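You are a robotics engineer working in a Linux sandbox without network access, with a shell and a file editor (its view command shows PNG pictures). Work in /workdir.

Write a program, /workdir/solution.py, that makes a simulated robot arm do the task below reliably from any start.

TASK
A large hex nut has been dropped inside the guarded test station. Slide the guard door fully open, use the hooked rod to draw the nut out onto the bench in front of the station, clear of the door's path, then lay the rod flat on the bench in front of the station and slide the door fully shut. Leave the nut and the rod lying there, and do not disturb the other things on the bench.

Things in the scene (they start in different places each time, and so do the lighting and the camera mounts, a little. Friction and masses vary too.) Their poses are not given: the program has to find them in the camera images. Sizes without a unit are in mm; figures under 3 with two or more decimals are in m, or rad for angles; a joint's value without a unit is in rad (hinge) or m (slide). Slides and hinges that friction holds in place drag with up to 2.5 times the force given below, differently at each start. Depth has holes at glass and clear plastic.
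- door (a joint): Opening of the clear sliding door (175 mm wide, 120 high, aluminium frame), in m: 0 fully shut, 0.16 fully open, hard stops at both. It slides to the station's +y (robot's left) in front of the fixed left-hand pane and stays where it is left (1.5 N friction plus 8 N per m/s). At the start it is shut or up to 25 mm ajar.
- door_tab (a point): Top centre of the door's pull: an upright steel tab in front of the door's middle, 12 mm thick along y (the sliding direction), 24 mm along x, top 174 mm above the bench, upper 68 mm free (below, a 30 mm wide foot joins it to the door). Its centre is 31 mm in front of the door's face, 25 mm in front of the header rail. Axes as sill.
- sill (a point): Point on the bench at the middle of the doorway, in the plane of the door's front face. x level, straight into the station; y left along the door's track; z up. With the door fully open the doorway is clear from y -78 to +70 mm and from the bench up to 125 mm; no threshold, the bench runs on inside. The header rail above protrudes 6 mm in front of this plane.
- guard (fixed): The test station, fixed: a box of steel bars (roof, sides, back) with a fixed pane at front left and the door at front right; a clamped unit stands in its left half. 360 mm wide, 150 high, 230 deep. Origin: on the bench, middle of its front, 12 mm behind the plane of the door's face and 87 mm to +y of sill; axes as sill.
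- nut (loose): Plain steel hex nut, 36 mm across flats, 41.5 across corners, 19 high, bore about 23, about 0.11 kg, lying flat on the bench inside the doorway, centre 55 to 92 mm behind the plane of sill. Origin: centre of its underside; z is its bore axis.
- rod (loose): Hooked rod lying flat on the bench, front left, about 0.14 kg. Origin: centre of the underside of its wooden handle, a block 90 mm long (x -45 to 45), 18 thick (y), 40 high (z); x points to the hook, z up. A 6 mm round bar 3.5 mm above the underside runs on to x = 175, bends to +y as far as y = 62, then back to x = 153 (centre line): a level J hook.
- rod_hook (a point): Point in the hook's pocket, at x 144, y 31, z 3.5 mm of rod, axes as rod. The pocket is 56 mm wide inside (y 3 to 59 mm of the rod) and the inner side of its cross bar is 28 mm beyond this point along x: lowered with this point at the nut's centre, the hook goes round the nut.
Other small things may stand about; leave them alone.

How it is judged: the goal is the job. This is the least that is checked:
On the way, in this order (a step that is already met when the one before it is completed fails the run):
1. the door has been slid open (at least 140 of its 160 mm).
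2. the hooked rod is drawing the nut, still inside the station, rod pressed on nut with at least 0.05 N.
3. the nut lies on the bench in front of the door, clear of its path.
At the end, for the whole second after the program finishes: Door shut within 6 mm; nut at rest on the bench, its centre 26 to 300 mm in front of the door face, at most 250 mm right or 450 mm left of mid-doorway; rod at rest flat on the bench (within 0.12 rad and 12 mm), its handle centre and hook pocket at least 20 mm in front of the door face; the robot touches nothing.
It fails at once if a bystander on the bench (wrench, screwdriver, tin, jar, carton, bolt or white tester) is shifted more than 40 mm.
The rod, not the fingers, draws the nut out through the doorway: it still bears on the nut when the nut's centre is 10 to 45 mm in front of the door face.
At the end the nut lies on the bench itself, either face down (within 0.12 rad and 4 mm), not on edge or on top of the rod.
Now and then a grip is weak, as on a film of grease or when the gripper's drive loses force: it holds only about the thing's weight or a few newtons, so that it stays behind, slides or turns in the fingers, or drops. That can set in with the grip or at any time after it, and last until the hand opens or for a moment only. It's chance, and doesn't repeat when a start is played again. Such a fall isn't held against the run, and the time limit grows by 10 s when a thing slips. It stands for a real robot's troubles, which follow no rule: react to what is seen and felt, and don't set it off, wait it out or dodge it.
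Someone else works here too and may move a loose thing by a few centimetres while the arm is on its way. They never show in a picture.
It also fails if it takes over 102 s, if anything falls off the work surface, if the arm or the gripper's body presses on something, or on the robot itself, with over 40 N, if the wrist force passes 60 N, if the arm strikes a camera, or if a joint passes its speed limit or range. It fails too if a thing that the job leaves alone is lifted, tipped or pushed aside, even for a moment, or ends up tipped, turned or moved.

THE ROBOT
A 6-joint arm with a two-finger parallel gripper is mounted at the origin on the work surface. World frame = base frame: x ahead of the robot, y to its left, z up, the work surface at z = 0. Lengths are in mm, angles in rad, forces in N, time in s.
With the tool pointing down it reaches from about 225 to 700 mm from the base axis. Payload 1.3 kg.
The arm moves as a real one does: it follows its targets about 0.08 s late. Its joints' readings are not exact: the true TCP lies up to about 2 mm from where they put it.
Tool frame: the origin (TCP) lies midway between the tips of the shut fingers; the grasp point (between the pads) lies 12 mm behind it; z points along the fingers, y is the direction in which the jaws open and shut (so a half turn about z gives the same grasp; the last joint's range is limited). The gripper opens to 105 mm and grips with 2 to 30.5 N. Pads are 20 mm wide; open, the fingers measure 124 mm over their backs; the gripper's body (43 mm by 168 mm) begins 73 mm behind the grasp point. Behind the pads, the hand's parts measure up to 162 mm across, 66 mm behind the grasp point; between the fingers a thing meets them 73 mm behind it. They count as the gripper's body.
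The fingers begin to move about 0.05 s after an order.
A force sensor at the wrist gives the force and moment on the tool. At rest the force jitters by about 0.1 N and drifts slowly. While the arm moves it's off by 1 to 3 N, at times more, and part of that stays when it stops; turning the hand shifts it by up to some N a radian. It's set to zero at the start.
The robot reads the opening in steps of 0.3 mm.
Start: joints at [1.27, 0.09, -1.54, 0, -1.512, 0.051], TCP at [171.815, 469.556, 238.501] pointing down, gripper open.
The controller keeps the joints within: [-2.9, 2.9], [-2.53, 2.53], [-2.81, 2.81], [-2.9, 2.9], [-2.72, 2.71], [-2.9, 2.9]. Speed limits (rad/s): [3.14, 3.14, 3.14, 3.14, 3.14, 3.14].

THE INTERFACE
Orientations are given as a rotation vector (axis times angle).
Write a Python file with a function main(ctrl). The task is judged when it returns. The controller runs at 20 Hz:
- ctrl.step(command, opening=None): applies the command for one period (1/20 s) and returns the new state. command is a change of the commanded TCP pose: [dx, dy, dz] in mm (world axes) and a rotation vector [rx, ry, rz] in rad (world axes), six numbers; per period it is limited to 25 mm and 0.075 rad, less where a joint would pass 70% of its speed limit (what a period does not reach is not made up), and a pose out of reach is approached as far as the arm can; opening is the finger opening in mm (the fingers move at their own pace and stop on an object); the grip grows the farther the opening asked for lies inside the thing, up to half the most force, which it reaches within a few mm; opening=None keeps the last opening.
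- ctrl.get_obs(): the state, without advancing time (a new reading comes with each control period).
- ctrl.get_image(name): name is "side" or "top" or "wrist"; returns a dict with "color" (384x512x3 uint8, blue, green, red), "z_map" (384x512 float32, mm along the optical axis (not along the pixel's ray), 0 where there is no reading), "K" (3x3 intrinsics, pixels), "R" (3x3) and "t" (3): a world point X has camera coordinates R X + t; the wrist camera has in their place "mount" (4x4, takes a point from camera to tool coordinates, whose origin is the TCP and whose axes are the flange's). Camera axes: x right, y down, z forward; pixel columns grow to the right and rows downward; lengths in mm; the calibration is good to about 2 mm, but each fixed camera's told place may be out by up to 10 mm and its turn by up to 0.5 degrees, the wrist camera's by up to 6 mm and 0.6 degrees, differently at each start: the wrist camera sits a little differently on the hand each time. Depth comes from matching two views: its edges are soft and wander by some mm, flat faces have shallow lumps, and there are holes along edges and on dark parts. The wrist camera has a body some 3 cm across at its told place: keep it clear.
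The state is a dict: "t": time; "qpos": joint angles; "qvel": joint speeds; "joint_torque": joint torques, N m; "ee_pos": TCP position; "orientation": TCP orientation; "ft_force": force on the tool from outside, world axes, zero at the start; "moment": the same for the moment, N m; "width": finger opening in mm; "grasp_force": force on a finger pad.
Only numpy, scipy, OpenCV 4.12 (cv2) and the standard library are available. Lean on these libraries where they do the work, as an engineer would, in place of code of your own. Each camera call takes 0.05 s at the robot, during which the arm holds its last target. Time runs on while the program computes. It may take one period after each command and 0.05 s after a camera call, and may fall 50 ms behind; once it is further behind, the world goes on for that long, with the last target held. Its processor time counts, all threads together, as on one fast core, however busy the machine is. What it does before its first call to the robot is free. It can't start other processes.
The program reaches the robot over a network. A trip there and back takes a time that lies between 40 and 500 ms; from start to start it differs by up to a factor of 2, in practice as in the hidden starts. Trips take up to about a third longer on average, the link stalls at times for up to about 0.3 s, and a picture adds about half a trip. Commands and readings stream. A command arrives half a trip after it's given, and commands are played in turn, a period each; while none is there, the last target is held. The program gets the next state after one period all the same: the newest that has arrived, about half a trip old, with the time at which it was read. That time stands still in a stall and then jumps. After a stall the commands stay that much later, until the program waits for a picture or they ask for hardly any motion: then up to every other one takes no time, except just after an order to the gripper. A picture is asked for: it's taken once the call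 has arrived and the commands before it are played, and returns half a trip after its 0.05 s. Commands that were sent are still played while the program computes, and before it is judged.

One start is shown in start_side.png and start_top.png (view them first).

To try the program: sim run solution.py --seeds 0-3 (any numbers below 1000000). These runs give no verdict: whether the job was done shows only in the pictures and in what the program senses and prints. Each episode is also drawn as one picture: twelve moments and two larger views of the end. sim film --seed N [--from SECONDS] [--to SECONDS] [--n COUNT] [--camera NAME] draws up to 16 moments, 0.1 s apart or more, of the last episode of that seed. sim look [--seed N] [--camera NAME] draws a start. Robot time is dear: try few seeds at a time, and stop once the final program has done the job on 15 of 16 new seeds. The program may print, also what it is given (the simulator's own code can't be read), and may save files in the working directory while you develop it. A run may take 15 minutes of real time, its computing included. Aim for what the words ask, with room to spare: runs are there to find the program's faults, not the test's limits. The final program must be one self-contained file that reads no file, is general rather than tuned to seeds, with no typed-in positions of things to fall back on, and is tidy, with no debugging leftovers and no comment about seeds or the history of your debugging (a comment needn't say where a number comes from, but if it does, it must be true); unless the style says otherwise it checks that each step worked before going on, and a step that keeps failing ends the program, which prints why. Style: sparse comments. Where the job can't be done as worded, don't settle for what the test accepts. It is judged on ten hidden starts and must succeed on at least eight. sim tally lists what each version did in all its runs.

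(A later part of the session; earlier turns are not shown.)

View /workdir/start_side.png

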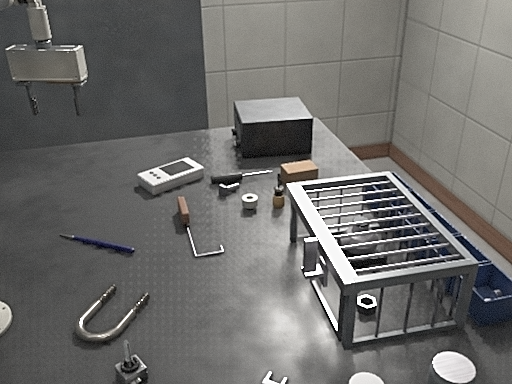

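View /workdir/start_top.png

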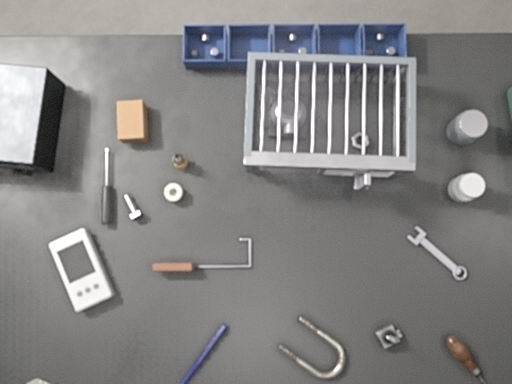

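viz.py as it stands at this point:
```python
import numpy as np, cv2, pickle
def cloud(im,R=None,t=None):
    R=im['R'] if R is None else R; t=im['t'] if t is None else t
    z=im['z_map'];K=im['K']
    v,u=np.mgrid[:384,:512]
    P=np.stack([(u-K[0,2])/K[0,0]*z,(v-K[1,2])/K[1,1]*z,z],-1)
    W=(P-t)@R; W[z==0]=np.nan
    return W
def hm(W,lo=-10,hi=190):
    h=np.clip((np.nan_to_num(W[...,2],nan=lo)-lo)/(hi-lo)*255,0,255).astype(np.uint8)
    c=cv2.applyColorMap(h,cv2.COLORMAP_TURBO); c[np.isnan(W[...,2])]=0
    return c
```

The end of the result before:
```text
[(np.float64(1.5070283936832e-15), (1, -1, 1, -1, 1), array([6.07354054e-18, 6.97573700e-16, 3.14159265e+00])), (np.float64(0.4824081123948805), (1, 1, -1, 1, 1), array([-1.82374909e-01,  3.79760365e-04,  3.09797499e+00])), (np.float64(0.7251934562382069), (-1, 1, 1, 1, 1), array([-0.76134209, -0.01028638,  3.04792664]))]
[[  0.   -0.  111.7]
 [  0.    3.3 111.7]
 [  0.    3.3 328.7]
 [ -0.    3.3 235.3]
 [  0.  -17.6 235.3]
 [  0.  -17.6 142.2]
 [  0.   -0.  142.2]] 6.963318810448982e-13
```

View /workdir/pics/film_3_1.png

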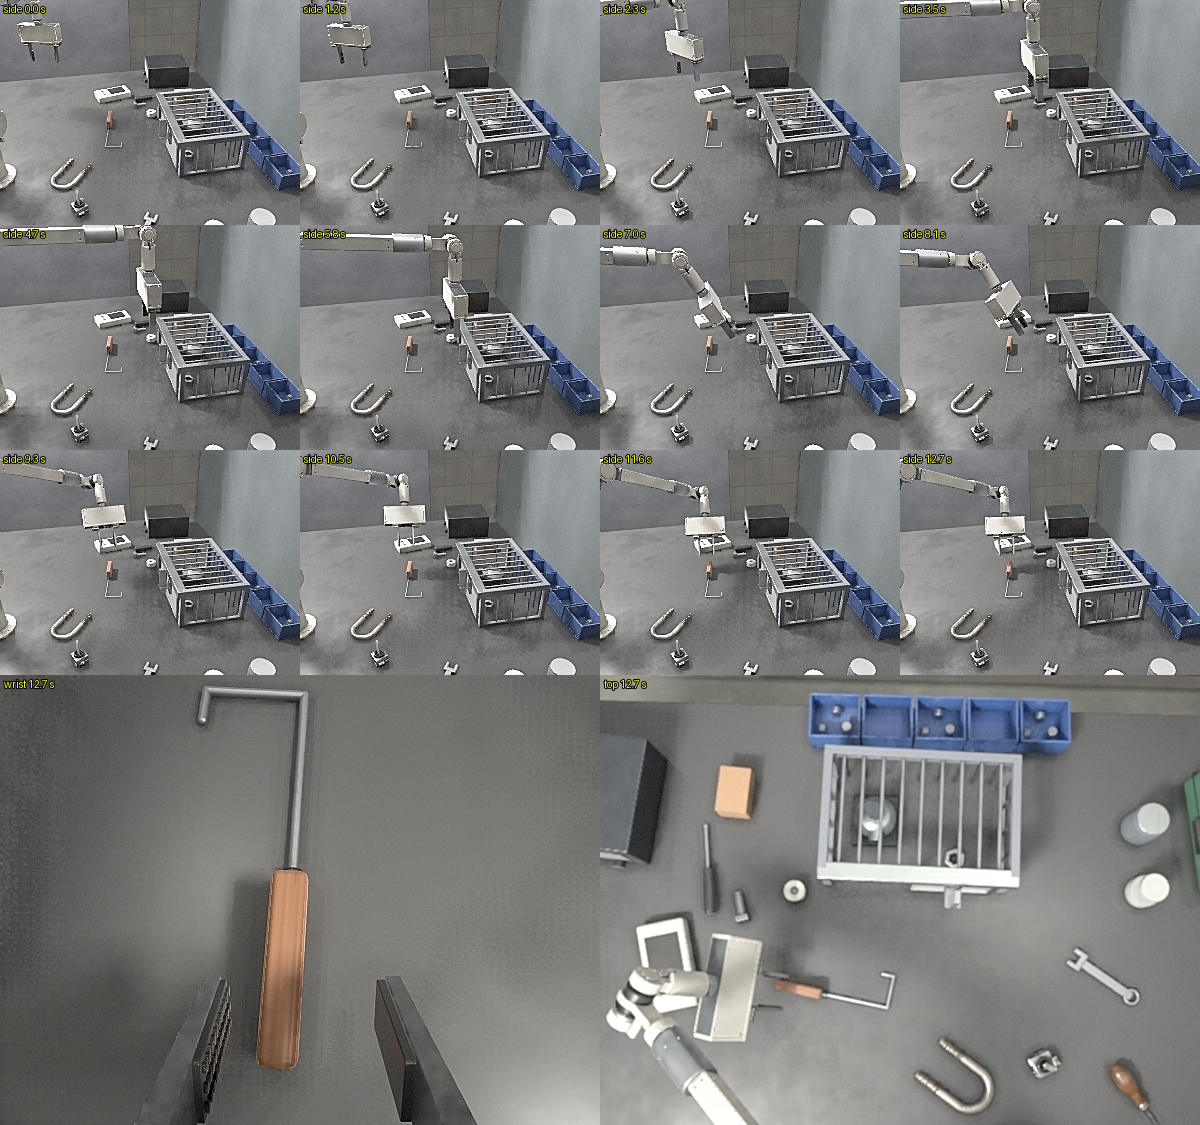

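```bash
cd /workdir; cat > ik.py <<'E'
import numpy as np
from scipy.spatial.transform import Rotation as Rot
from scipy.optimize import least_squares
L=[(0,9.9,223.4),(0,0,328.7),(0,0,470.6),(0,-35.2,0),(0,0,284.4),(0,0,0)]
def fk(q):
    R=Rot.identity();p=np.zeros(3)
    for a,s,k,l in zip('zyyzyz',(1,1,-1,1,-1,1),q,L):
        R=R*Rot.from_euler(a,s*k);p=p+R.apply(l)
    return p,R*Rot.from_euler('z',np.pi)
def ori(yaw,tilt=0):
    return Rot.from_euler('z',yaw)*Rot.from_euler('y',-tilt)*Rot.from_euler('x',np.pi)
def ik(p,R,q0):
    def f(q):
        a,b=fk(q);return np.r_[a-p,200*(b*R.inv()).as_rotvec()]
    r=least_squares(f,q0);return r.x.round(2),round(r.cost,2)
if __name__=='__main__':
  print(fk([1.27, 0.09, -1.54, 0, -1.512, 0.051])[0])
  for t in (.4,.55,.7,.8,.9):
    print('tilt',t)
    for p in [(570,-50,20),(570,-50,50),(450,-50,20),(380,-50,20),(380,-50,60),(350,-80,30)]:
        print(p,ik(p,ori(0,t),[0,0,-2,0,-.7,0]),ik(p,ori(-.12,t),[0,0,-2,0,-.7,0]))
    for p,y in [((415,250,15),-1.57),((400,290,15),-1.85),((400,290,80),-1.85),((480,250,15),-1.3)]:
        print(p,y,ik(p,ori(y,t),[.8,.6,-1.4,-.3,-1.6,2.5]))
E
python3 ik.py
```

```text
[172.06827123 469.29304515 238.52471143]
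tilt 0.4
(570, -50, 20) (array([-0.05,  0.22, -1.94,  0.04, -0.58, -0.08]), np.float64(0.0)) (array([-0.03,  0.22, -1.95, -0.07, -0.58,  0.14]), np.float64(0.0))
(570, -50, 50) (array([-0.05,  0.16, -1.93,  0.03, -0.65, -0.08]), np.float64(0.0)) (array([-0.02,  0.16, -1.94, -0.06, -0.64,  0.14]), np.float64(0.0))
(450, -50, 20) (array([-0.07, -0.14, -2.31,  0.05, -0.57, -0.11]), np.float64(0.0)) (array([-0.03, -0.14, -2.32, -0.06, -0.57,  0.13]), np.float64(0.0))
(380, -50, 20) (array([-0.09, -0.41, -2.52,  0.06, -0.63, -0.13]), np.float64(0.0)) (array([-0.04, -0.41, -2.53, -0.05, -0.63,  0.11]), np.float64(0.0))
(380, -50, 60) (array([-0.09, -0.5 , -2.48,  0.05, -0.76, -0.12]), np.float64(0.0)) (array([-0.04, -0.51, -2.49, -0.04, -0.76,  0.1 ]), np.float64(0.0))
(350, -80, 30) (array([-0.22, -0.54, -2.57,  0.13, -0.72, -0.3 ]), np.float64(0.0)) (array([-0.17, -0.55, -2.59,  0.03, -0.71, -0.07]), np.float64(0.0))
(415, 250, 15) -1.57 (array([ 0.76,  0.46, -1.67, -0.3 , -1.3 ,  2.45]), np.float64(0.0))
(400, 290, 15) -1.85 (array([ 0.79,  0.55, -1.54, -0.19, -1.41,  2.7 ]), np.float64(0.0))
(400, 290, 80) -1.85 (array([ 0.79,  0.47, -1.5 , -0.19, -1.53,  2.68]), np.float64(0.0))
(480, 250, 15) -1.3 (array([ 0.71,  0.52, -1.59, -0.38, -1.23,  2.18]), np.float64(0.0))
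tilt 0.55
(570, -50, 20) (array([-0.06,  0.15, -2.07,  0.08, -0.38, -0.13]), np.float64(0.0)) (array([-0.02,  0.15, -2.09, -0.15, -0.36,  0.23]), np.float64(0.0))
(570, -50, 50) (array([-0.06,  0.09, -2.05,  0.07, -0.45, -0.11]), np.float64(0.0)) (array([-0.02,  0.09, -2.07, -0.13, -0.44,  0.2 ]), np.float64(0.0))
(450, -50, 20) (array([-0.08, -0.22, -2.43,  0.11, -0.39, -0.17]), np.float64(0.0)) (array([-0.02, -0.23, -2.45, -0.14, -0.38,  0.21]), np.float64(0.0))
(380, -50, 20) (array([-0.11, -0.53, -2.64,  0.12, -0.49, -0.2 ]), np.float64(0.0)) (array([-0.03, -0.54, -2.66, -0.1 , -0.48,  0.17]), np.float64(0.0))
(380, -50, 60) (array([-0.11, -0.65, -2.61,  0.09, -0.63, -0.17]), np.float64(0.0)) (array([-0.03, -0.66, -2.63, -0.08, -0.62,  0.14]), np.float64(0.0))
(350, -80, 30) (array([-0.27, -0.69, -2.69,  0.24, -0.62, -0.42]), np.float64(0.0)) (array([-0.18, -0.72, -2.72,  0.05, -0.59, -0.1 ]), np.float64(0.0))
(415, 250, 15) -1.57 (array([ 0.81,  0.55, -1.59, -0.38, -1.42,  2.51]), np.float64(0.0))
(400, 290, 15) -1.85 (array([ 0.82,  0.67, -1.42, -0.24, -1.56,  2.73]), np.float64(0.0))
(400, 290, 80) -1.85 (array([ 0.82,  0.58, -1.39, -0.24, -1.67,  2.7 ]), np.float64(0.0))
(480, 250, 15) -1.3 (array([ 0.76,  0.59, -1.54, -0.5 , -1.32,  2.27]), np.float64(0.0))
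tilt 0.7
(570, -50, 20) (array([-0.07,  0.11, -2.16,  0.26, -0.17, -0.3 ]), np.float64(0.0)) (array([-0.02,  0.11, -2.22, -0.53, -0.13,  0.61]), np.float64(0.0))
(570, -50, 50) (array([-0.07,  0.04, -2.16,  0.18, -0.24, -0.22]), np.float64(0.0)) (array([-0.01,  0.04, -2.2 , -0.34, -0.21,  0.41]), np.float64(0.0))
(450, -50, 20) (array([-0.1 , -0.28, -2.52,  0.31, -0.21, -0.38]), np.float64(0.0)) (array([-0.02, -0.29, -2.58, -0.4 , -0.16,  0.47]), np.float64(0.0))
(380, -50, 20) (array([-0.13, -0.65, -2.76,  0.25, -0.35, -0.33]), np.float64(0.0)) (array([-0.02, -0.67, -2.8 , -0.21, -0.32,  0.28]), np.float64(0.0))
(380, -50, 60) (array([-0.13, -0.8 , -2.74,  0.17, -0.51, -0.24]), np.float64(0.0)) (array([-0.02, -0.82, -2.77, -0.14, -0.5 ,  0.2 ]), np.float64(0.0))
(350, -80, 30) (array([-0.33, -0.84, -2.81,  0.41, -0.54, -0.61]), np.float64(0.0)) (array([-0.19, -0.91, -2.86,  0.1 , -0.5 , -0.14]), np.float64(0.0))
(415, 250, 15) -1.57 (array([ 0.84,  0.66, -1.51, -0.44, -1.54,  2.56]), np.float64(0.0))
(400, 290, 15) -1.85 (array([ 0.84,  0.79, -1.3 , -0.29, -1.7 ,  2.75]), np.float64(0.0))
(400, 290, 80) -1.85 (array([ 0.84,  0.7 , -1.28, -0.29, -1.8 ,  2.72]), np.float64(0.0))
(480, 250, 15) -1.3 (array([ 0.81,  0.67, -1.49, -0.59, -1.42,  2.34]), np.float64(0.0))
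tilt 0.8
(570, -50, 20) (array([-0.11,  0.11, -2.19,  0.97, -0.09, -1.04]), np.float64(0.0)) (array([-0.16,  0.1 , -2.23,  2.66, -0.  , -2.69]), np.float64(18.47))
(570, -50, 50) (array([-0.08,  0.03, -2.21,  0.49, -0.12, -0.54]), np.float64(0.0)) (array([-0.12,  0.02, -2.32, -1.83,  0.  ,  1.83]), np.float64(0.01))
(450, -50, 20) (array([-0.15, -0.3 , -2.55,  0.89, -0.14, -0.99]), np.float64(0.0)) (array([-0.12, -0.32, -2.68, -1.39,  0.01,  1.38]), np.float64(12.07))
(380, -50, 20) (array([-0.16, -0.71, -2.82,  0.44, -0.26, -0.54]), np.float64(0.0)) (array([-0.01, -0.75, -2.9 , -0.37, -0.21,  0.44]), np.float64(0.0))
(380, -50, 60) (array([-0.14, -0.9 , -2.82,  0.24, -0.44, -0.32]), np.float64(0.0)) (array([-0.01, -0.94, -2.87, -0.2 , -0.42,  0.26]), np.float64(0.0))
(350, -80, 30) (array([-0.38, -0.95, -2.89,  0.58, -0.51, -0.79]), np.float64(0.0)) (array([-0.2 , -1.09, -2.97,  0.13, -0.47, -0.17]), np.float64(0.0))
(415, 250, 15) -1.57 (array([ 0.87,  0.73, -1.45, -0.49, -1.62,  2.58]), np.float64(0.0))
(400, 290, 15) -1.85 (array([ 0.85,  0.87, -1.22, -0.32, -1.79,  2.75]), np.float64(0.0))
(400, 290, 80) -1.85 (array([ 0.85,  0.78, -1.21, -0.33, -1.89,  2.72]), np.float64(0.0))
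(480, 250, 15) -1.3 (array([ 0.84,  0.73, -1.45, -0.65, -1.48,  2.38]), np.float64(0.0))
tilt 0.9
(570, -50, 20) (array([-0.08,  0.12, -2.32, -0.29,  0.21,  0.24]), np.float64(0.0)) (array([-0.01,  0.11, -2.26,  0.57,  0.16, -0.5 ]), np.float64(0.0))
(570, -50, 50) (array([-0.08,  0.03, -2.34, -0.48,  0.14,  0.42]), np.float64(0.0)) (array([-0.06,  0.02, -2.24,  1.19,  0.05, -1.15]), np.float64(0.0))
(450, -50, 20) (array([-0.13, -0.28, -2.7 , -0.52,  0.2 ,  0.43]), np.float64(0.0)) (array([-0.03, -0.3 , -2.63,  0.69,  0.12, -0.63]), np.float64(0.0))
(380, -50, 20) (array([-0.24, -0.75, -2.86,  0.93, -0.23, -1.07]), np.float64(0.0)) (array([-0.06, -0.8 , -3.  , -0.82, -0.07,  0.86]), np.float64(0.0))
(380, -50, 60) (array([-0.17, -1.02, -2.91,  0.36, -0.38, -0.44]), np.float64(0.0)) (array([ 0.  , -1.08, -2.98, -0.28, -0.36,  0.34]), np.float64(0.0))
(350, -80, 30) (array([-0.46, -1.07, -2.97,  0.76, -0.52, -0.99]), np.float64(0.0)) (array([-0.22, -1.46, -3.13,  0.15, -0.59, -0.19]), np.float64(4.05))
(415, 250, 15) -1.57 (array([ 0.88,  0.8 , -1.39, -0.53, -1.7 ,  2.59]), np.float64(0.0))
(400, 290, 15) -1.85 (array([ 0.86,  0.95, -1.13, -0.35, -1.89,  2.75]), np.float64(0.0))
(400, 290, 80) -1.85 (array([ 0.86,  0.86, -1.14, -0.36, -1.98,  2.72]), np.float64(0.0))
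(480, 250, 15) -1.3 (array([ 0.86,  0.8 , -1.41, -0.71, -1.55,  2.41]), np.float64(0.0))
```

```bash
cd /workdir; cat > an.py <<'E'
from viz import *
from scipy.spatial.transform import Rotation as Rot
log,pics=pickle.load(open('d/e1.pkl','rb'))
ims=[pics[0],pics[2],pickle.load(open('d/c1.pkl','rb'))['wrist']]
rows=[]
for im in ims:
    T=np.linalg.inv(im['mount']);P=cloud(im,T[:3,:3],T[:3,3]).reshape(-1,3);P=P[(P[:,2]<15)]
    a=np.zeros((400,1100,3),np.uint8)
    for k in range(-80,20,10): a[int((k+80)*4)]=50
    for k in range(-70,80,10): a[:,int((k+75)*4)]=50
    for k in range(-30,30,10): a[:,int((k+30)*4)+600]=50;a[:,int((k+30)*4)+850]=50
    r=np.clip((P[:,2]+80)*4,0,399).astype(int)
    a[r,np.clip((P[:,1]+75)*4,0,599).astype(int)]=255
    a[r,np.clip((P[:,0]+30)*4,0,249).astype(int)+600+250*(P[:,1]>0)]=255
    rows.append(a)
    for s in (1,-1):
        F=P[P[:,1]*s>0];zt=np.percentile(F[:,2],99.7);G=F[(F[:,2]>zt-25)&(F[:,2]<zt-5)]
        print(zt.round(2),np.percentile(G[:,0],[50,80,90,97]).round(2),np.percentile(G[:,1],[3,20,50,80,97]).round(2))
cv2.imwrite('m.png',np.vstack(rows))
for im in pics:
    o=im['obs'];T=np.eye(4);T[:3,:3]=Rot.from_rotvec(o['orientation']).as_matrix();T[:3,3]=o['ee_pos'];C=T@im['mount'];T=np.linalg.inv(C)
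    W=cloud(im,T[:3,:3],T[:3,3]).reshape(-1,3);W=W[abs(W[:,2])<10]
    for th in (10,4,2.5):
        A=np.c_[W[:,:2]-C[:2,3],np.ones(len(W))];c=np.linalg.lstsq(A,W[:,2],rcond=None)[0];e=A@c-W[:,2];W=W[abs(e)<th]
    print(c.round(4),e.std().round(2),im['mount'][:3,3])
E
python3 an.py
```

View /workdir/m.png

```text
10.21 [4.33 7.76 8.07 8.42] [48.28 48.58 49.09 53.29 60.13]
8.32 [4.89 7.64 7.86 8.09] [-66.62 -60.99 -57.03 -56.2  -55.64]
10.13 [7.06 7.85 8.15 8.36] [20.93 21.25 23.01 26.67 30.81]
10.16 [6.86 7.76 7.99 8.26] [-39.78 -34.63 -31.14 -29.04 -28.61]
9.2 [1.85 5.47 5.84 6.15] [52.95 53.36 53.85 57.8  64.41]
11.1 [3.13 5.98 6.28 6.6 ] [-61.26 -56.04 -52.25 -51.4  -50.85]
[-3.8000e-03 -1.0000e-04 -1.0061e+00] 0.78 [  79.98403668   -4.92278897 -142.60804084]
[-0.0013  0.0036 -1.025 ] 0.84 [  79.98403668   -4.92278897 -142.60804084]
[-0.0011  0.0036 -0.9694] 0.81 [  79.98403668   -4.92278897 -142.60804084]
[-2.1000e-03 -1.7000e-03 -2.0601e+00] 0.83 [  79.98403668   -4.92278897 -142.60804084]
[-0.0026  0.0052 -2.1891] 0.73 [  79.98403668   -4.92278897 -142.60804084]
[-0.0027  0.0051 -2.275 ] 0.69 [  79.98403668   -4.92278897 -142.60804084]
```

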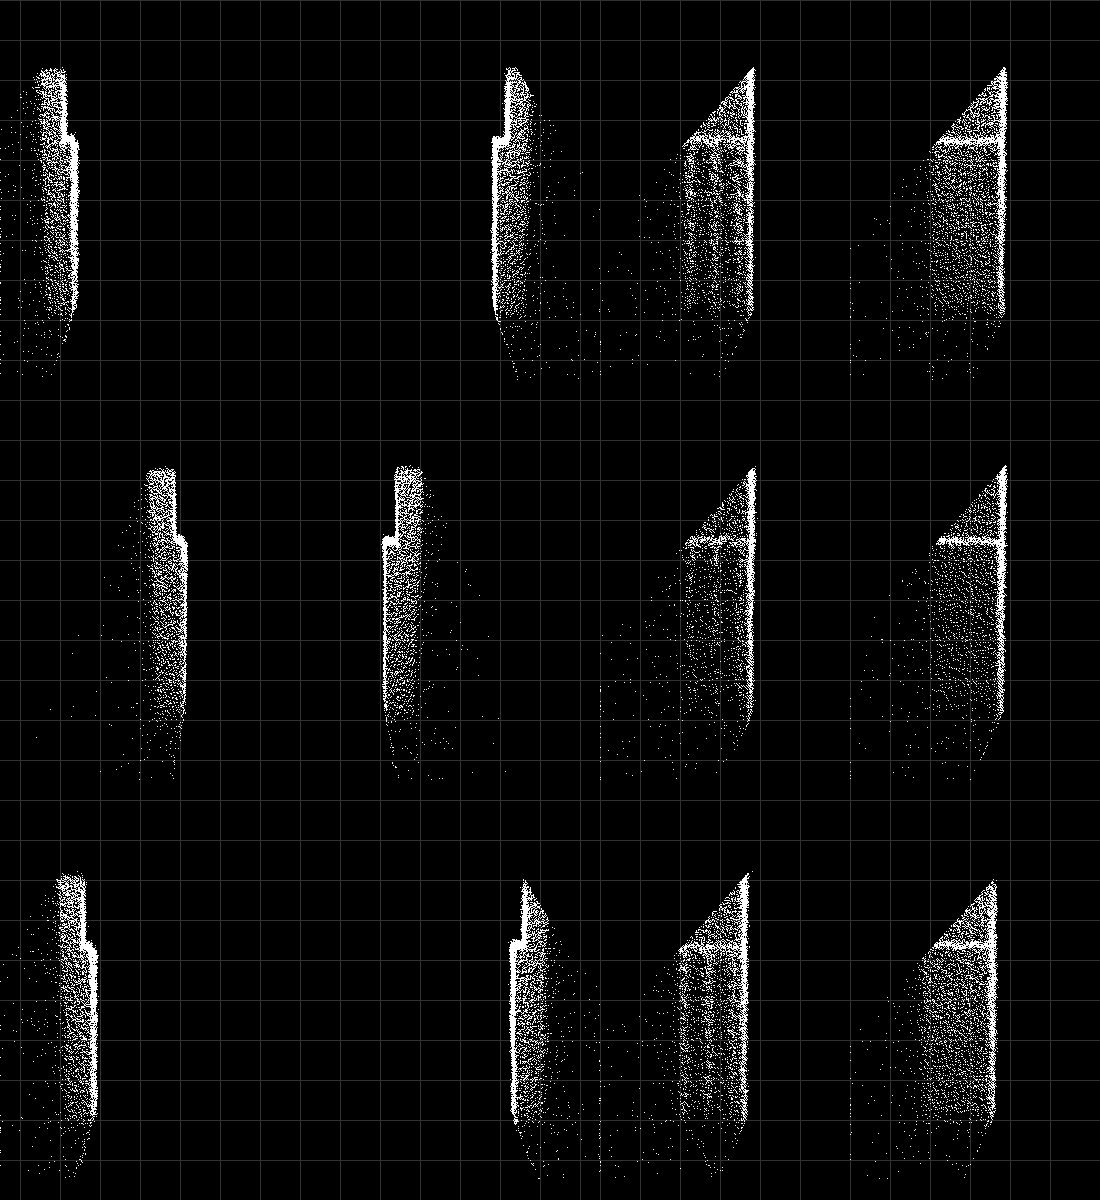

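```bash
cd /workdir; cat > solution.py <<'E'
"""Open the guard door, draw the nut out with the hooked rod, lay the rod down, shut the door.

Poses are 4x4 matrices in mm. The hand holds the rod leaning back, which keeps the wrist
camera off the station's roof and lets it see the hook and the nut through the doorway.
"""
import cv2
import numpy as np
from scipy import ndimage
from scipy.optimize import least_squares
from scipy.spatial.transform import Rotation

PERIOD = 0.05
PAD_BEHIND_TCP = 12.0
FINGER_HALF_WIDTH = 9.0
WRIST_BEHIND_TCP = 284.0

ROOF_Z, LINTEL_Z, HEADER_X = 150.0, 125.0, -6.0
GUARD_WIDTH, GUARD_DEPTH, GUARD_Y = 360.0, 248.0, 87.0
DOORWAY_Y = (-78.0, 70.0)
TAB_X, TAB_Z, TAB_THICKNESS = -31.0, 174.0, 12.0
DOOR_SHUT, DOOR_OPEN = 0.0, 160.0
NUT_HEIGHT = 19.0
HANDLE_HALF = np.array([45.0, 9.0, 20.0])
BAR = np.array([[45, 0, 3.5], [175, 0, 3.5], [175, 62, 3.5], [153, 62, 3.5]])
BAR_RADIUS = 3.0
POCKET = np.array([144.0, 31.0, 3.5])

GRIP_ON_ROD = np.array([25.0, 0.0, 23.0])
GRIP_TILT, DRAW_TILT, PEEK_TILT = 0.68, 0.55, 0.72
CARRY_Z = 26.0
TURNING_X = -182.0
NUT_GOAL_X, NUT_CLEAR_X = -70.0, -48.0

# Peak speed, peak turning rate and peak acceleration.
FAST, CARRY, GENTLE = (420, 1.3, 1400), (260, 0.95, 700), (110, 0.5, 500)


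class Failure(Exception):
    """A step cannot be completed."""


class Slip(Exception):
    """The rod is no longer held as it was gripped."""


def pose(xyz=(0, 0, 0), yaw=0.0, pitch=0.0):
    T = np.eye(4)
    T[:3, :3] = Rotation.from_euler("ZY", [yaw, pitch]).as_matrix()
    T[:3, 3] = xyz
    return T


def twist(xyz, rotvec):
    T = pose(xyz)
    T[:3, :3] = Rotation.from_rotvec(rotvec).as_matrix()
    return T


def hand(xyz, yaw=0.0, tilt=0.0):
    """Tool pose with the fingers down, their tips swung by tilt towards the heading yaw."""
    return pose(xyz, yaw, -tilt) @ np.diag([1.0, -1.0, -1.0, 1.0])


def apply(T, points):
    return np.asarray(points) @ T[:3, :3].T + T[:3, 3]


def inv(T):
    return np.linalg.inv(T)


def heading(T):
    return np.arctan2(T[1, 0], T[0, 0])


def difference(A, B):
    """Shift and turn, in world axes, that take pose A to pose B."""
    return B[:3, 3] - A[:3, 3], Rotation.from_matrix(B[:3, :3] @ A[:3, :3].T).as_rotvec()


def polyline(corners, spacing):
    return np.vstack([np.linspace(a, b, int(np.linalg.norm(b - a) / spacing) + 1)
                      for a, b in zip(corners[:-1], corners[1:])])


def robust_fit(A, b, limits):
    keep = np.ones(len(b), bool)
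    for limit in limits:
        x = np.linalg.lstsq(A[keep], b[keep], rcond=None)[0]
        keep = np.abs(A @ x - b) < limit
    return x, keep


class View:
    """A depth picture as world points, levelled so that the bench is at z = 0."""

    def __init__(self, image, camera, tool=None):
        self.K, self.color = image["K"], image["color"]
        self.depth = np.where(image["z_map"] > 0, image["z_map"], np.nan).astype(np.float32)
        v, u = np.indices(self.depth.shape)
        self.local = np.dstack([(u - self.K[0, 2]) / self.K[0, 0] * self.depth,
                                (v - self.K[1, 2]) / self.K[1, 1] * self.depth, self.depth])
        level = self.levelling(camera)
        self.camera = level @ camera
        self.tool = None if tool is None else level @ tool
        self.points = apply(self.camera, self.local)
        self.height = self.points[..., 2].astype(np.float32)

    def levelling(self, camera):
        P = apply(camera, self.local[::5, ::5].reshape(-1, 3))
        P = P[np.abs(P[:, 2]) < 25]
        if len(P) < 300:
            return np.eye(4)
        P = P[np.abs(P[:, 2] - np.median(P[:, 2])) < 10]
        eye = camera[:3, 3]
        (a, b, c), _ = robust_fit(np.c_[P[:, :2] - eye[:2], np.ones(len(P))], P[:, 2], (5, 3, 2.5, 2.5))
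        return twist(eye - [0, 0, c], [-b, a, 0]) @ pose(-eye)

    def sample(self, channel, points):
        """Values of an image channel where the world points appear, NaN outside the picture."""
        uvw = apply(inv(self.camera), points) @ self.K.T
        uv = np.atleast_2d(uvw[..., :2] / uvw[..., 2:]).astype(np.float32)
        values = cv2.remap(channel, uv.reshape(len(uv), -1, 2), None, cv2.INTER_NEAREST,
                           borderMode=cv2.BORDER_CONSTANT, borderValue=np.nan)
        return values.reshape(points.shape[:-1])

    def slice(self, frame, xs, ys, z, step=1.0):
        """Grid in the level plane z of frame, and the height of what is seen through each cell."""
        x, y = np.meshgrid(np.arange(*xs, step), np.arange(*ys, step), indexing="ij")
        grid = np.dstack([x, y, np.full_like(x, z)])
        return grid[..., :2], self.sample(self.height, apply(frame, grid))


def blobs(mask, least):
    labels, count = ndimage.label(mask)
    sizes = np.bincount(labels.ravel(), minlength=count + 1)
    return [labels == k for k in np.argsort(-sizes) if k and sizes[k] >= least]


def rectangle(xy):
    """Centre, direction of the long side, length and width of the tightest box round xy."""
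    centre, (a, b), angle = cv2.minAreaRect(xy.astype(np.float32))
    return np.array(centre), np.radians(angle) + (np.pi / 2 if b > a else 0), max(a, b), min(a, b)


def find_station(view):
    """Rough sill pose from the outline of the roof."""
    xy, seen = view.slice(np.eye(4), (200, 1100), (-600, 600), ROOF_Z, 2.0)
    roof = ndimage.binary_closing(np.abs(seen - ROOF_Z) < 12, iterations=2)
    for blob in blobs(ndimage.binary_fill_holes(roof), 2000):
        blob = cv2.morphologyEx(blob.astype(np.uint8), cv2.MORPH_OPEN, np.ones((21, 21))) > 0
        if not blob.any():
            continue
        centre, along, length, width = rectangle(xy[blob])
        if abs(length - GUARD_WIDTH) < 30 and abs(width - GUARD_DEPTH) < 35:
            yaw = along % np.pi - np.pi / 2
            return pose([*centre, 0], yaw) @ pose([-width / 2 - HEADER_X, -GUARD_Y, 0])
    return None


def refine_station(view, sill):
    """Sill pose from the front edge and the right-hand end of the header rail."""
    xy, seen = view.slice(sill, (-40, 60), (-130, 110), ROOF_Z, 0.5)
    rail = ndimage.binary_opening(ndimage.binary_closing(np.abs(seen - ROOF_Z) < 5), iterations=4)
    columns = np.flatnonzero(rail.sum(0) > 40)
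    if len(columns) < 200:
        return None
    edge = xy[rail[:, columns].argmax(0), columns]
    (x, slope), keep = robust_fit(np.c_[np.ones(len(edge)), edge[:, 1]], edge[:, 0], (6, 3, 1.5, 1.5))
    if keep.mean() < 0.5:
        return None
    frame = pose([x, 0, 0], -np.arctan(slope))
    local = apply(inv(frame), np.dstack([xy, np.zeros(rail.shape)]))
    ends = local[np.arange(len(rail)), rail.argmax(1)][rail.any(1)]
    end_y = np.median(ends[(ends[:, 0] > 4) & (ends[:, 0] < 28), 1])
    return sill @ frame @ pose([-HEADER_X, end_y + GUARD_WIDTH / 2 - GUARD_Y, 0])


def find_door(view, sill):
    """How far the door is open, from the top of its tab."""
    xy, seen = view.slice(sill, (TAB_X - 25, TAB_X + 25), (-25, 185), TAB_Z, 0.5)
    for blob in blobs(np.abs(seen - TAB_Z) < 5, 500):
        x, y = xy[blob].mean(0)
        if abs(x - TAB_X) < 7:
            return y
    return None


def find_nut(view, sill, rod=None):
    """Nut centre in the sill frame, by matching a ring to what is seen at the height of its top."""
    xy, seen = view.slice(sill, (-190, 170), (-120, 120), NUT_HEIGHT)
    top, lower = np.abs(seen - NUT_HEIGHT) < 3.5, seen < NUT_HEIGHT - 6
    if rod is not None:
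        top[top] = rod_distance(apply(inv(rod) @ sill, np.c_[xy[top], seen[top]])) > 4
    r = np.hypot(*np.mgrid[-28:29, -28:29])
    ring = ((r > 12.5) & (r < 18.5)).astype(np.float32)
    void = ((r < 10) | ((r > 22) & (r < 28))).astype(np.float32)

    def count(mask, kernel):
        return cv2.filter2D(mask.astype(np.float32), -1, kernel, borderType=cv2.BORDER_CONSTANT)

    score = (count(top, ring - void) - count(lower, ring)) / ring.sum()
    score[count(lower, void) < 0.15 * void.sum()] = 0
    best = np.unravel_index(ndimage.gaussian_filter(score, 1.5).argmax(), score.shape)
    print("nut", xy[best], round(float(score[best]), 2))  #DBG
    return xy[best] if score[best] > 0.25 else None


def rod_distance(P):
    """Signed distance from points in the rod's frame to its surface."""
    q = np.abs(P - [0, 0, HANDLE_HALF[2]]) - (HANDLE_HALF - 2)
    distance = np.linalg.norm(np.maximum(q, 0), axis=1) + np.minimum(q.max(1), 0) - 2
    for a, b in zip(BAR[:-1], BAR[1:]):
        s = np.clip((P - a) @ (b - a) / ((b - a) @ (b - a)), 0, 1)
        distance = np.minimum(distance, np.linalg.norm(P - a - s[:, None] * (b - a), axis=1) - BAR_RADIUS)
    return distance


def guess_rods(view, sill):
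    """Level rod poses, best first: a wooden block of the handle's size with a thin ridge running on from it."""
    top = 2 * HANDLE_HALF[2]
    xy, seen = view.slice(sill, (-380, 40), (-260, 480), top, 1.5)
    blue, _, red = cv2.split(view.color.astype(np.float32) + 1)
    warmth = view.sample((red - blue) / (red + blue), apply(sill, np.dstack([xy, np.full(seen.shape, top)])))
    bar, aside = polyline(BAR, 2.0)[5:], np.array([9.0, 9.0, 0.0])
    found = []
    for blob in blobs(ndimage.binary_closing((seen > top - 12) & (seen < top + 25)), 150):
        centre, along, length, width = rectangle(xy[blob])
        if not (35 < length < 110 and width < 32 and np.nanmedian(warmth[blob]) > 0.1):
            continue
        for way in (along, along + np.pi):
            ridges = []
            for turn in np.linspace(-0.12, 0.12, 13):
                rod = sill @ pose([*centre, 0], way + turn) @ pose([length / 2 - HANDLE_HALF[0], 0, 0])
                on, left, right = (view.sample(view.height, apply(rod, bar + k * aside)) for k in (0, 1, -1))
                ridges.append((np.clip(np.nan_to_num(on - np.maximum(left, right)), -4, 6).mean(), rod))
            found.append(max(ridges, key=lambda item: item[0]))
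    found.sort(key=lambda item: -item[0])
    print("guesses", [(round(float(s), 2), (inv(sill) @ r)[:2, 3].round(), round(heading(r), 2)) for s, r in found])  #DBG
    return [rod for _, rod in found]


def fit_rod(view, guess, width):
    """Rod pose fitted to a wrist picture, or None if handle and bar are not seen there."""
    P = view.points[::2, ::2].reshape(-1, 3)
    P = P[P[:, 2] > 3]
    T = apply(inv(view.tool), P)
    finger = (np.abs(T[:, 0]) < 16) & (T[:, 2] < 5) & (np.abs(T[:, 1]) > width / 2 - 3)
    P = apply(inv(guess), P[~finger])
    P = P[rod_distance(P) < 25]
    P = np.vstack([P[P[:, 0] < 50][::4], P[P[:, 0] > 56]])
    x, centre = np.zeros(6), pose(GRIP_ON_ROD)

    def motion(x):
        return centre @ twist(x[:3], x[3:] / 100) @ inv(centre)

    for reach in (16, 6, 3):
        near = P[rod_distance(apply(inv(motion(x)), P)) < reach]
        if len(near) < 60:
            return None
        x = least_squares(lambda x: np.r_[rod_distance(apply(inv(motion(x)), near)), 0.3 * x], x,
                          loss="soft_l1", f_scale=1.0, max_nfev=12, ftol=1e-3).x
    rod = guess @ motion(x)

    handle = polyline(np.array([[-38, 0, 2 * HANDLE_HALF[2]], [40, 0, 2 * HANDLE_HALF[2]]]), 2.0)
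    for probes in (handle, polyline(BAR, 2.0)[5:] + [0, 0, BAR_RADIUS]):
        probes = apply(rod, probes)
        beyond = view.sample(view.depth, probes) - apply(inv(view.camera), probes)[:, 2]
        beyond = beyond[beyond > -8]
        print("  fit", x.round(1), len(beyond), np.mean(np.abs(beyond) < 4.5).round(2) if len(beyond) else None)  #DBG
        if len(beyond) < 6 or np.mean(np.abs(beyond) < 4.5) < 0.65:
            return None
    return rod


class Robot:
    def __init__(self, ctrl):
        self.ctrl = ctrl
        self.state = ctrl.get_obs()
        self.target = self.measured()
        self.mount = None
        self.holding = False

    def measured(self):
        return twist(self.state["ee_pos"], self.state["orientation"])

    def step(self, command=(0, 0, 0, 0, 0, 0), opening=None):
        self.state = self.ctrl.step(np.array(command, float), opening)

    def move(self, goal, pace=FAST, opening=None):
        shift, turn = difference(self.target, goal)
        distance, angle = np.linalg.norm(shift), np.linalg.norm(turn)
        duration = np.pi * max(distance / pace[0] / 2, angle / pace[1] / 2,
                               np.sqrt((distance + 150 * angle) / pace[2] / 2))
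        phases = np.linspace(0, np.pi, int(duration / PERIOD) + 2)
        for share in np.diff(-np.cos(phases) / 2):
            self.step(np.r_[shift, turn] * share, opening)
            self.target = twist(self.target[:3, 3] + shift * share, turn * share) @ twist([0, 0, 0], Rotation.from_matrix(self.target[:3, :3]).as_rotvec())
            if self.holding and self.state["width"] < HANDLE_HALF[1]:
                raise Slip("the rod fell out of the fingers")

    def settle(self):
        """Wait until the arm stands still; a picture only comes once all commands are played."""
        for waits in (4, 2, 2, 2):
            for _ in range(waits):
                self.step()
            image = self.ctrl.get_image("wrist")
            self.state = self.ctrl.get_obs()
            if np.abs(self.state["qvel"]).max() < 0.03:
                break
        return image

    def look(self):
        image = self.settle()
        print("look t=%.1f" % self.state["t"], [d.round(3) for d in difference(self.target, self.measured())], self.state["qpos"].round(2), self.state["width"], round(self.state["grasp_force"], 1))  #DBG
        self.target = self.measured()
        if self.mount is None:
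            self.mount = self.calibrate(image)
        return View(image, self.target @ self.mount, self.target)

    def calibrate(self, image):
        """Camera mount: tilt and height from the bench, the rest from the open fingers."""
        view = View(image, self.target @ image["mount"])
        mount = inv(self.target) @ view.camera
        P = apply(mount, view.local.reshape(-1, 3))
        P = P[(P[:, 2] > -35) & (P[:, 2] < -10)]
        left, right = P[P[:, 1] > 0], P[P[:, 1] < 0]
        if min(len(left), len(right)) > 200:
            mount[0, 3] -= np.percentile(P[:, 0], 85) - FINGER_HALF_WIDTH
            mount[1, 3] -= (np.percentile(left[:, 1], 20) + np.percentile(right[:, 1], 80)) / 2
        print("mount", (mount - image["mount"])[:3, 3].round(1))  #DBG
        return mount

    def overhead(self):
        image = self.ctrl.get_image("top")
        camera = np.eye(4)
        camera[:3, :3], camera[:3, 3] = image["R"], image["t"]
        return View(image, inv(camera))

    def with_camera_at(self, xyz, yaw, tilt):
        return hand(xyz, yaw, tilt) @ pose(-self.mount[:3, 3])

    def fingers(self, opening):
        """Open or close and return the width at which the fingers stop."""
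        closing = opening < self.state["width"]
        steady = 0
        for _ in range(50):
            before = self.state
            self.step(opening=opening)
            if abs(self.state["width"] - opening) < 4:
                break
            if closing and self.state["t"] > before["t"]:
                still = abs(self.state["width"] - before["width"]) < 0.4
                steady = steady + 1 if still and self.state["grasp_force"] > 0.5 else 0
                if steady >= 3:
                    break
        return self.state["width"]


class Job:
    def __init__(self, ctrl):
        self.robot = Robot(ctrl)
        self.sill = None
        self.rod = None
        self.grip = None
        self.nut = None

    def run(self):
        self.survey()
        self.slide_door(DOOR_OPEN, self.door)
        for _ in range(6):
            try:
                if self.nut_is_out() and self.rod_is_laid():
                    break
                self.pick_rod()
                self.draw_nut()
                self.lay_rod()
            except Slip as slip:
                print(f"Gripping again: {slip}.")
                self.let_go()
        if not (self.nut_is_out() and self.rod_is_laid()):
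            raise Failure("the rod keeps slipping or will not lie flat")
        self.slide_door(DOOR_SHUT, self.look_at_door(DOOR_OPEN))

    def local(self, T):
        return inv(self.sill) @ T

    def survey(self):
        robot = self.robot
        robot.look()
        self.home = robot.target
        for _ in range(3):
            self.bench = robot.overhead()
            self.sill = find_station(self.bench)
            rods = [] if self.sill is None else guess_rods(self.bench, self.sill)
            if rods:
                break
        else:
            raise Failure("the station or the rod is not seen from above")
        self.rod = self.first_rod = rods[0]
        rough = self.sill
        for _ in range(3):
            view = self.look_down(DOOR_SHUT)
            sill = refine_station(view, rough)
            self.door = None if sill is None else find_door(view, sill)
            if self.door is not None:
                break
        else:
            raise Failure("the header rail or the door's tab is not seen")
        self.sill, self.from_overhead = sill, sill @ inv(rough)
        self.rod = self.from_overhead @ self.rod
        self.nut = find_nut(view, sill)
        print("sill", sill[:2, 3].round(1), round(heading(sill), 3), "rough", rough[:2, 3].round(1), round(heading(rough), 3), "door", self.door)  #DBG

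    def look_down(self, y):
        self.robot.move(self.sill @ self.robot.with_camera_at([0, y, 385], 0, 0.3), opening=60)
        return self.robot.look()

    def look_at_door(self, y):
        for offset in (0, 15, -15):
            door = find_door(self.look_down(y + offset), self.sill)
            print("door", door)  #DBG
            if door is not None:
                return door
        raise Failure("the door's tab is not seen")

    def slide_door(self, goal, door):
        robot = self.robot
        way = 1 if goal == DOOR_OPEN else -1

        def at_tab(y, z=TAB_Z - 26):
            return self.sill @ hand([TAB_X - 1, y, z])

        for _ in range(4):
            robot.move(at_tab(door, TAB_Z + 15), opening=45)
            robot.move(at_tab(door), CARRY)
            stopped = False
            if abs(robot.fingers(0) - TAB_THICKNESS) < 4:
                robot.move(at_tab(goal - 3 * way), GENTLE)
                stopped = self.press_to_stop(way)
            robot.fingers(45)
            y = self.local(robot.target)[1, 3]
            robot.move(at_tab(y, TAB_Z + 15))
            door = self.look_at_door(y)
            if way * (goal - door) < (3 if stopped else 1):
                return
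        raise Failure(f"the door stays at {door:.0f} mm instead of {goal:.0f}")

    def press_to_stop(self, way):
        """Creep on until the door's hard stop is felt, then ease off."""
        robot = self.robot
        direction = way * self.sill[:3, 1]
        robot.settle()
        free = robot.state["ft_force"] @ direction
        for _ in range(4):
            if robot.state["width"] > TAB_THICKNESS + 4:
                break
            robot.move(pose(2.2 * direction) @ robot.target, GENTLE)
            robot.settle()
            print("  press", self.local(robot.measured())[1, 3].round(1), (free - robot.state["ft_force"] @ direction).round(1), robot.state["width"], robot.state["grasp_force"])  #DBG
            if free - robot.state["ft_force"] @ direction > 5:
                return True
        return False

    def grasp_pose(self, rod):
        """Hand on the handle, leaning as far as the wrist's singularity and last joint allow."""
        point, yaw = apply(rod, GRIP_ON_ROD), heading(rod)
        wrist = apply(hand(point, yaw, GRIP_TILT), [0, 0, -WRIST_BEHIND_TCP])
        bearing = np.arctan2(wrist[1], wrist[0])
        off_radial = (yaw - bearing + 1.0 + np.pi) % (2 * np.pi) - np.pi - 1.0
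        tilt = GRIP_TILT if abs(off_radial) > 0.7 else DRAW_TILT
        return hand(point, bearing + max(off_radial, -2.8), tilt) @ pose([0, 0, PAD_BEHIND_TCP])

    def see_rod_on_bench(self):
        view = self.robot.look()
        for guess in guess_rods(view, self.sill)[:2]:
            rod = fit_rod(view, guess, self.robot.state["width"])
            if rod is not None:
                print("rod", self.local(rod)[:3, 3].round(1), Rotation.from_matrix(self.local(rod)[:3, :3]).as_euler("ZYX").round(3))  #DBG
                return rod
        return None

    def above_rod(self, back, up):
        grasp = self.grasp_pose(self.rod)
        return pose(pose(yaw=heading(grasp))[:3, :3] @ [-back, 0, up]) @ grasp

    def rise(self, z):
        goal = self.robot.target.copy()
        if goal[2, 3] < z:
            goal[2, 3] = z
            self.robot.move(goal)

    def locate_rod(self):
        robot = self.robot
        for attempt in range(3):
            robot.move(self.above_rod(55, 85), opening=80)
            rod = self.see_rod_on_bench()
            if rod is not None:
                self.rod = rod
                return
            self.rise(self.home[2, 3])
            robot.move(self.home)
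            rods = guess_rods(robot.overhead(), inv(self.from_overhead) @ self.sill)
            if not rods:
                break
            self.rod = self.from_overhead @ rods[min(attempt, len(rods) - 1)]
        raise Failure("the rod is not found lying upright on the bench")

    def pick_rod(self):
        robot = self.robot
        self.locate_rod()
        for _ in range(4):
            robot.move(self.above_rod(22, 40), opening=60)
            expected, rod = self.rod, self.see_rod_on_bench()
            if rod is None:
                self.locate_rod()
                continue
            self.rod = rod
            shift, turn = difference(expected, rod)
            if np.linalg.norm(shift) < 8 and np.linalg.norm(turn) < 0.15:
                break
        else:
            raise Failure("the rod is not seen twice in the same place")
        robot.move(self.grasp_pose(self.rod), CARRY)
        width = robot.fingers(0)
        self.grip = inv(self.grasp_pose(self.rod)) @ self.rod
        if abs(width - 2 * HANDLE_HALF[1]) > 4:
            raise Slip("the fingers missed the handle")
        robot.holding = True
        robot.move(pose([0, 0, CARRY_Z]) @ robot.target, GENTLE)
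        self.check_grip(fresh=True)

    def check_grip(self, fresh=False):
        """Measure the rod in the hand; returns the picture."""
        view = self.robot.look()
        rod = fit_rod(view, view.tool @ self.grip, self.robot.state["width"])
        if rod is None:
            raise Slip("the rod is not seen where it was held")
        grip = inv(view.tool) @ rod
        if fresh:
            self.first_grip = self.grip
        moved = apply(grip, [GRIP_ON_ROD, POCKET]) - apply(self.first_grip, [GRIP_ON_ROD, POCKET])
        print("  moved in hand", moved.round(1).tolist(), self.robot.state["moment"].round(3))  #DBG
        self.grip, self.rod = grip, rod
        if np.abs(moved[:, [0, 2]]).max() > 9:
            raise Slip("the rod has moved in the fingers")
        return view

    def carry(self, anchor, xyz, yaw=0.0, pitch=0.0, pace=CARRY):
        """Bring the rod's point anchor to xyz in the sill frame."""
        self.robot.move(self.sill @ pose(xyz, yaw, pitch) @ pose(-np.asarray(anchor)) @ inv(self.grip), pace)

    def grip_tilt(self):
        return np.arctan2(self.grip[2, 0], self.grip[0, 0])

    def nut_is_out(self):
        return self.nut is not None and self.nut[0] < NUT_CLEAR_X

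    def turn_to_doorway(self):
        rod = self.local(self.robot.target @ self.grip)
        x, y, _ = apply(rod, GRIP_ON_ROD)
        z = GRIP_ON_ROD[2] + CARRY_Z + 6
        if abs(heading(rod)) < 0.3 and DOORWAY_Y[0] + 10 < apply(rod, POCKET)[1] - 34 < 0 and x > TURNING_X:
            return
        if x > TURNING_X + 15:
            back = rod[:2, 0] * (TURNING_X - x) / rod[0, 0] if abs(heading(rod)) < 0.8 else [TURNING_X - x, 0]
            self.carry(GRIP_ON_ROD, [x + back[0], y + back[1], z], heading(rod))
        self.carry(GRIP_ON_ROD, [TURNING_X, self.lane() - POCKET[1], z], 0, self.grip_tilt() - 0.6)
        self.check_grip()

    def lane(self):
        """The y of the hook's pocket nearest to the nut that leaves room in the doorway."""
        return np.clip(0 if self.nut is None else self.nut[1], DOORWAY_Y[0] + 39, DOORWAY_Y[1] - 39)

    def peek(self):
        """Look at the nut under the lintel, the upper edge of the picture just touching it."""
        z = 208.0
        x = HEADER_X - (z - LINTEL_Z) * np.tan(PEEK_TILT + 0.13)
        if self.nut is not None:
            x += min(0, self.nut[0] - 20)
        goal = self.robot.with_camera_at([x, 0, z], 0, PEEK_TILT)
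        goal[1, 3] = self.lane() - POCKET[1]
        self.robot.move(self.sill @ goal, CARRY)
        return find_nut(self.check_grip(), self.sill, self.rod)

    def draw_nut(self):
        for _ in range(4):
            if self.nut_is_out():
                return
            self.turn_to_doorway()
            self.nut = self.peek()
            if self.nut is None:
                continue
            if self.nut_is_out():
                return
            pitch = max(self.grip_tilt() - DRAW_TILT, 0.08)
            x = self.nut[0] + 7
            y = max(self.nut[1], DOORWAY_Y[0] + 36) if x > 75 else self.lane()
            self.carry(POCKET, [x, y, 40], 0, pitch)
            self.carry(POCKET, [x, y, 11], 0, pitch, GENTLE)
            self.check_grip()
            x, y = NUT_GOAL_X - 9, np.clip(y, -20, 10)
            self.carry(POCKET, [x, y, 11], 0, pitch, GENTLE)
            self.carry(POCKET, [x + 5, y, 11], 0, pitch, GENTLE)
            self.carry(POCKET, [x + 5, y, 42], 0, pitch, GENTLE)
            self.nut = None
            self.nut = find_nut(self.check_grip(), self.sill, self.rod)
        if not self.nut_is_out():
            raise Failure("the nut does not come out with the hook")

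    def free_place(self):
        """Crosswise rod pose in front of the station that keeps clear of everything seen there."""
        rough = inv(self.from_overhead) @ self.sill
        xy, seen = self.bench.slice(rough, (-340, 0), (-100, 400), 0, 2.0)
        P = np.dstack([xy, np.nan_to_num(seen, nan=0)])
        taken = ndimage.gaussian_filter(P[..., 2], 1.5) > 5
        taken[taken] = rod_distance(apply(inv(self.first_rod) @ rough, P[taken])) > 14
        taken |= np.linalg.norm(xy - self.nut, axis=2) < 22
        room = 2 * ndimage.distance_transform_edt(~taken)
        outline = polyline(np.vstack([[[-45, 0, 0]], BAR]), 4.0)

        def merit(place):
            cells = ((apply(place, outline)[:, :2] - xy[0, 0]) / 2).astype(int)
            return min(room[tuple(cells.T)].min(), 45) - 0.1 * np.linalg.norm(place[:2, 3] - [TURNING_X, 200])

        return max((pose([x, y, 0], -np.pi / 2) for x in range(-220, -150, 10) for y in range(150, 260, 10)), key=merit)

    def lay_rod(self):
        robot = self.robot
        place = self.free_place()
        print("place", place[:2, 3])  #DBG
        x, y, z = apply(place, GRIP_ON_ROD)
        self.carry(GRIP_ON_ROD, [x, y, z + CARRY_Z + 6], heading(place))
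        self.check_grip()
        self.carry(GRIP_ON_ROD, [x, y, z], heading(place), pace=GENTLE)
        robot.holding = False
        robot.fingers(50)
        self.rod = self.sill @ place
        robot.move(self.above_rod(10, 45))
        self.locate_rod()
        self.rise(170)

    def rod_is_laid(self):
        rod = self.local(self.rod)
        ends = apply(rod, [[-HANDLE_HALF[0], 0, 0], *BAR])
        return (self.robot.state["width"] > 40 and rod[2, 2] > np.cos(0.06) and abs(rod[2, 3]) < 5
                and ends[:, 0].max() < -45)

    def let_go(self):
        """Put down whatever the fingers still hold and back away from it."""
        robot = self.robot
        robot.holding = False
        robot.settle()
        tool = self.local(robot.target)
        x, y, _ = apply(tool, [0, 0, -PAD_BEHIND_TCP])
        rod = self.sill @ pose([min(x, -45), y, GRIP_ON_ROD[2]], heading(tool)) @ pose(-GRIP_ON_ROD)
        if robot.state["width"] > HANDLE_HALF[1]:
            robot.move(pose([0, 0, 1]) @ self.grasp_pose(rod), GENTLE)
            robot.fingers(50)
        self.rod = rod
        self.rise(60)
        robot.fingers(80)


def main(ctrl):
    try:
        Job(ctrl).run()
        print("Done: the nut is out, the rod lies on the bench and the door is shut.")
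    except Failure as failure:
        print(f"Stopped: {failure}.")
E
cat > tail.py <<'E'

_main=main
def main(ctrl):
    import pickle,os,traceback
    L={'log':[],'pics':[]}
    class P:
        def get_obs(s):
            o=ctrl.get_obs()
            if L['pics'] and 'obs' not in L['pics'][-1]: L['pics'][-1]['obs']=o
            return o
        def step(s,c,o=None):
            r=ctrl.step(c,o);L['log'].append((c,o,r));return r
        def get_image(s,n):
            im=ctrl.get_image(n);L['pics'].append(dict(im,name=n));return im
    try: _main(P())
    except Exception: print(traceback.format_exc())
    print('END t',ctrl.get_obs()['t'])
    k=[p for p in L['pics'] if p['name']=='top'][0]['t']
    f='d/r_%d.pkl'%abs(int(k[0]*1000));print(f)
    pickle.dump(L,open(f,'wb'))
E
cat > off.py <<'E'
from solution import *
import pickle,time
for f in ('d/c0.pkl','d/c1.pkl'):
    im=pickle.load(open(f,'rb'))['top'];C=np.eye(4);C[:3,:3]=im['R'];C[:3,3]=im['t']
    t=time.time();v=View(im,inv(C));s=find_station(v);print(s[:2,3],heading(s));guess_rods(v,s);print(time.time()-t)
    if f=='d/c0.pkl': s0=s
log,pics=pickle.load(open('d/e1.pkl','rb'))
class C:
    def get_obs(s): return pics[0]['obs']
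r=Robot(C());M=r.calibrate(pics[0])
V=[View(p,twist(p['obs']['ee_pos'],p['obs']['orientation'])@M,twist(p['obs']['ee_pos'],p['obs']['orientation'])) for p in pics]
for v in V[1:4]:
    s=refine_station(v,s0);print(s[:2,3],heading(s),find_door(v,s));find_nut(v,s)
for v in V[4:]:
    t=time.time()
    for g in guess_rods(v,s):
        R=fit_rod(v,g,50); print(None if R is None else (R[:3,3],Rotation.from_matrix(R[:3,:3]).as_euler('ZYX')),time.time()-t)
E
python3 off.py
```

```text
[607.44741701 -38.32623828] -0.030293723715760335
guesses [(0.89, array([-200.,  300.]), np.float64(-1.77)), (-0.74, array([-200.,  301.]), np.float64(1.42))]
0.1651926040649414
[ 616.68412879 -114.91555891] -0.09772695988738422
guesses [(1.56, array([-219.,  390.]), np.float64(-1.76)), (-1.3, array([-220.,  387.]), np.float64(1.34))]
0.15371060371398926
mount [ 1.   3.3 -1. ]
[616.35805226 -39.67494759] -0.019589541862071694 19.510914760914762
nut [65.  8.] 0.19
[616.78171991 -33.73071817] -0.019580455500037692 13.297492767598843
nut [65.  2.] 0.38
[613.03785187 -38.13799579] -0.021797122441955388 19.406135531135533
nut [18. 88.] 0.12
guesses [(4.44, array([-198.,  305.]), np.float64(-1.77)), (0.0, array([-200.,  298.]), np.float64(1.25))]
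  fit [ 1.7 -0.1 -0.1  0.2  0.   1.2] 39 1.0
  fit [ 1.7 -0.1 -0.1  0.2  0.   1.2] 103 0.99
(array([ 4.20907030e+02,  2.69085703e+02, -1.27969064e-01]), array([-1.75504345e+00,  3.84230585e-04,  1.65804210e-03])) 0.08563876152038574
  fit [-0.6  2.4 -0.2 -2.9 -0.5 12.5] 39 0.97
  fit [-0.6  2.4 -0.2 -2.9 -0.5 12.5] 0 None
None 0.13144683837890625
guesses [(4.58, array([-198.,  305.]), np.float64(-1.76)), (0.0, array([-198.,  303.]), np.float64(1.26))]
  fit [ 1.9  0.2 -0.1 -0.   0.1 -0.5] 40 1.0
  fit [ 1.9  0.2 -0.1 -0.   0.1 -0.5] 102 1.0
(array([ 4.21973398e+02,  2.68965071e+02, -6.69454006e-02]), array([-1.76231828e+00,  5.51769986e-04, -4.30879601e-04])) 0.09260272979736328
  fit [-0.2  1.8 -0.1  0.8 -0.1 11. ] 40 1.0
  fit [-0.2  1.8 -0.1  0.8 -0.1 11. ] 6 0.0
None 0.13927268981933594
```

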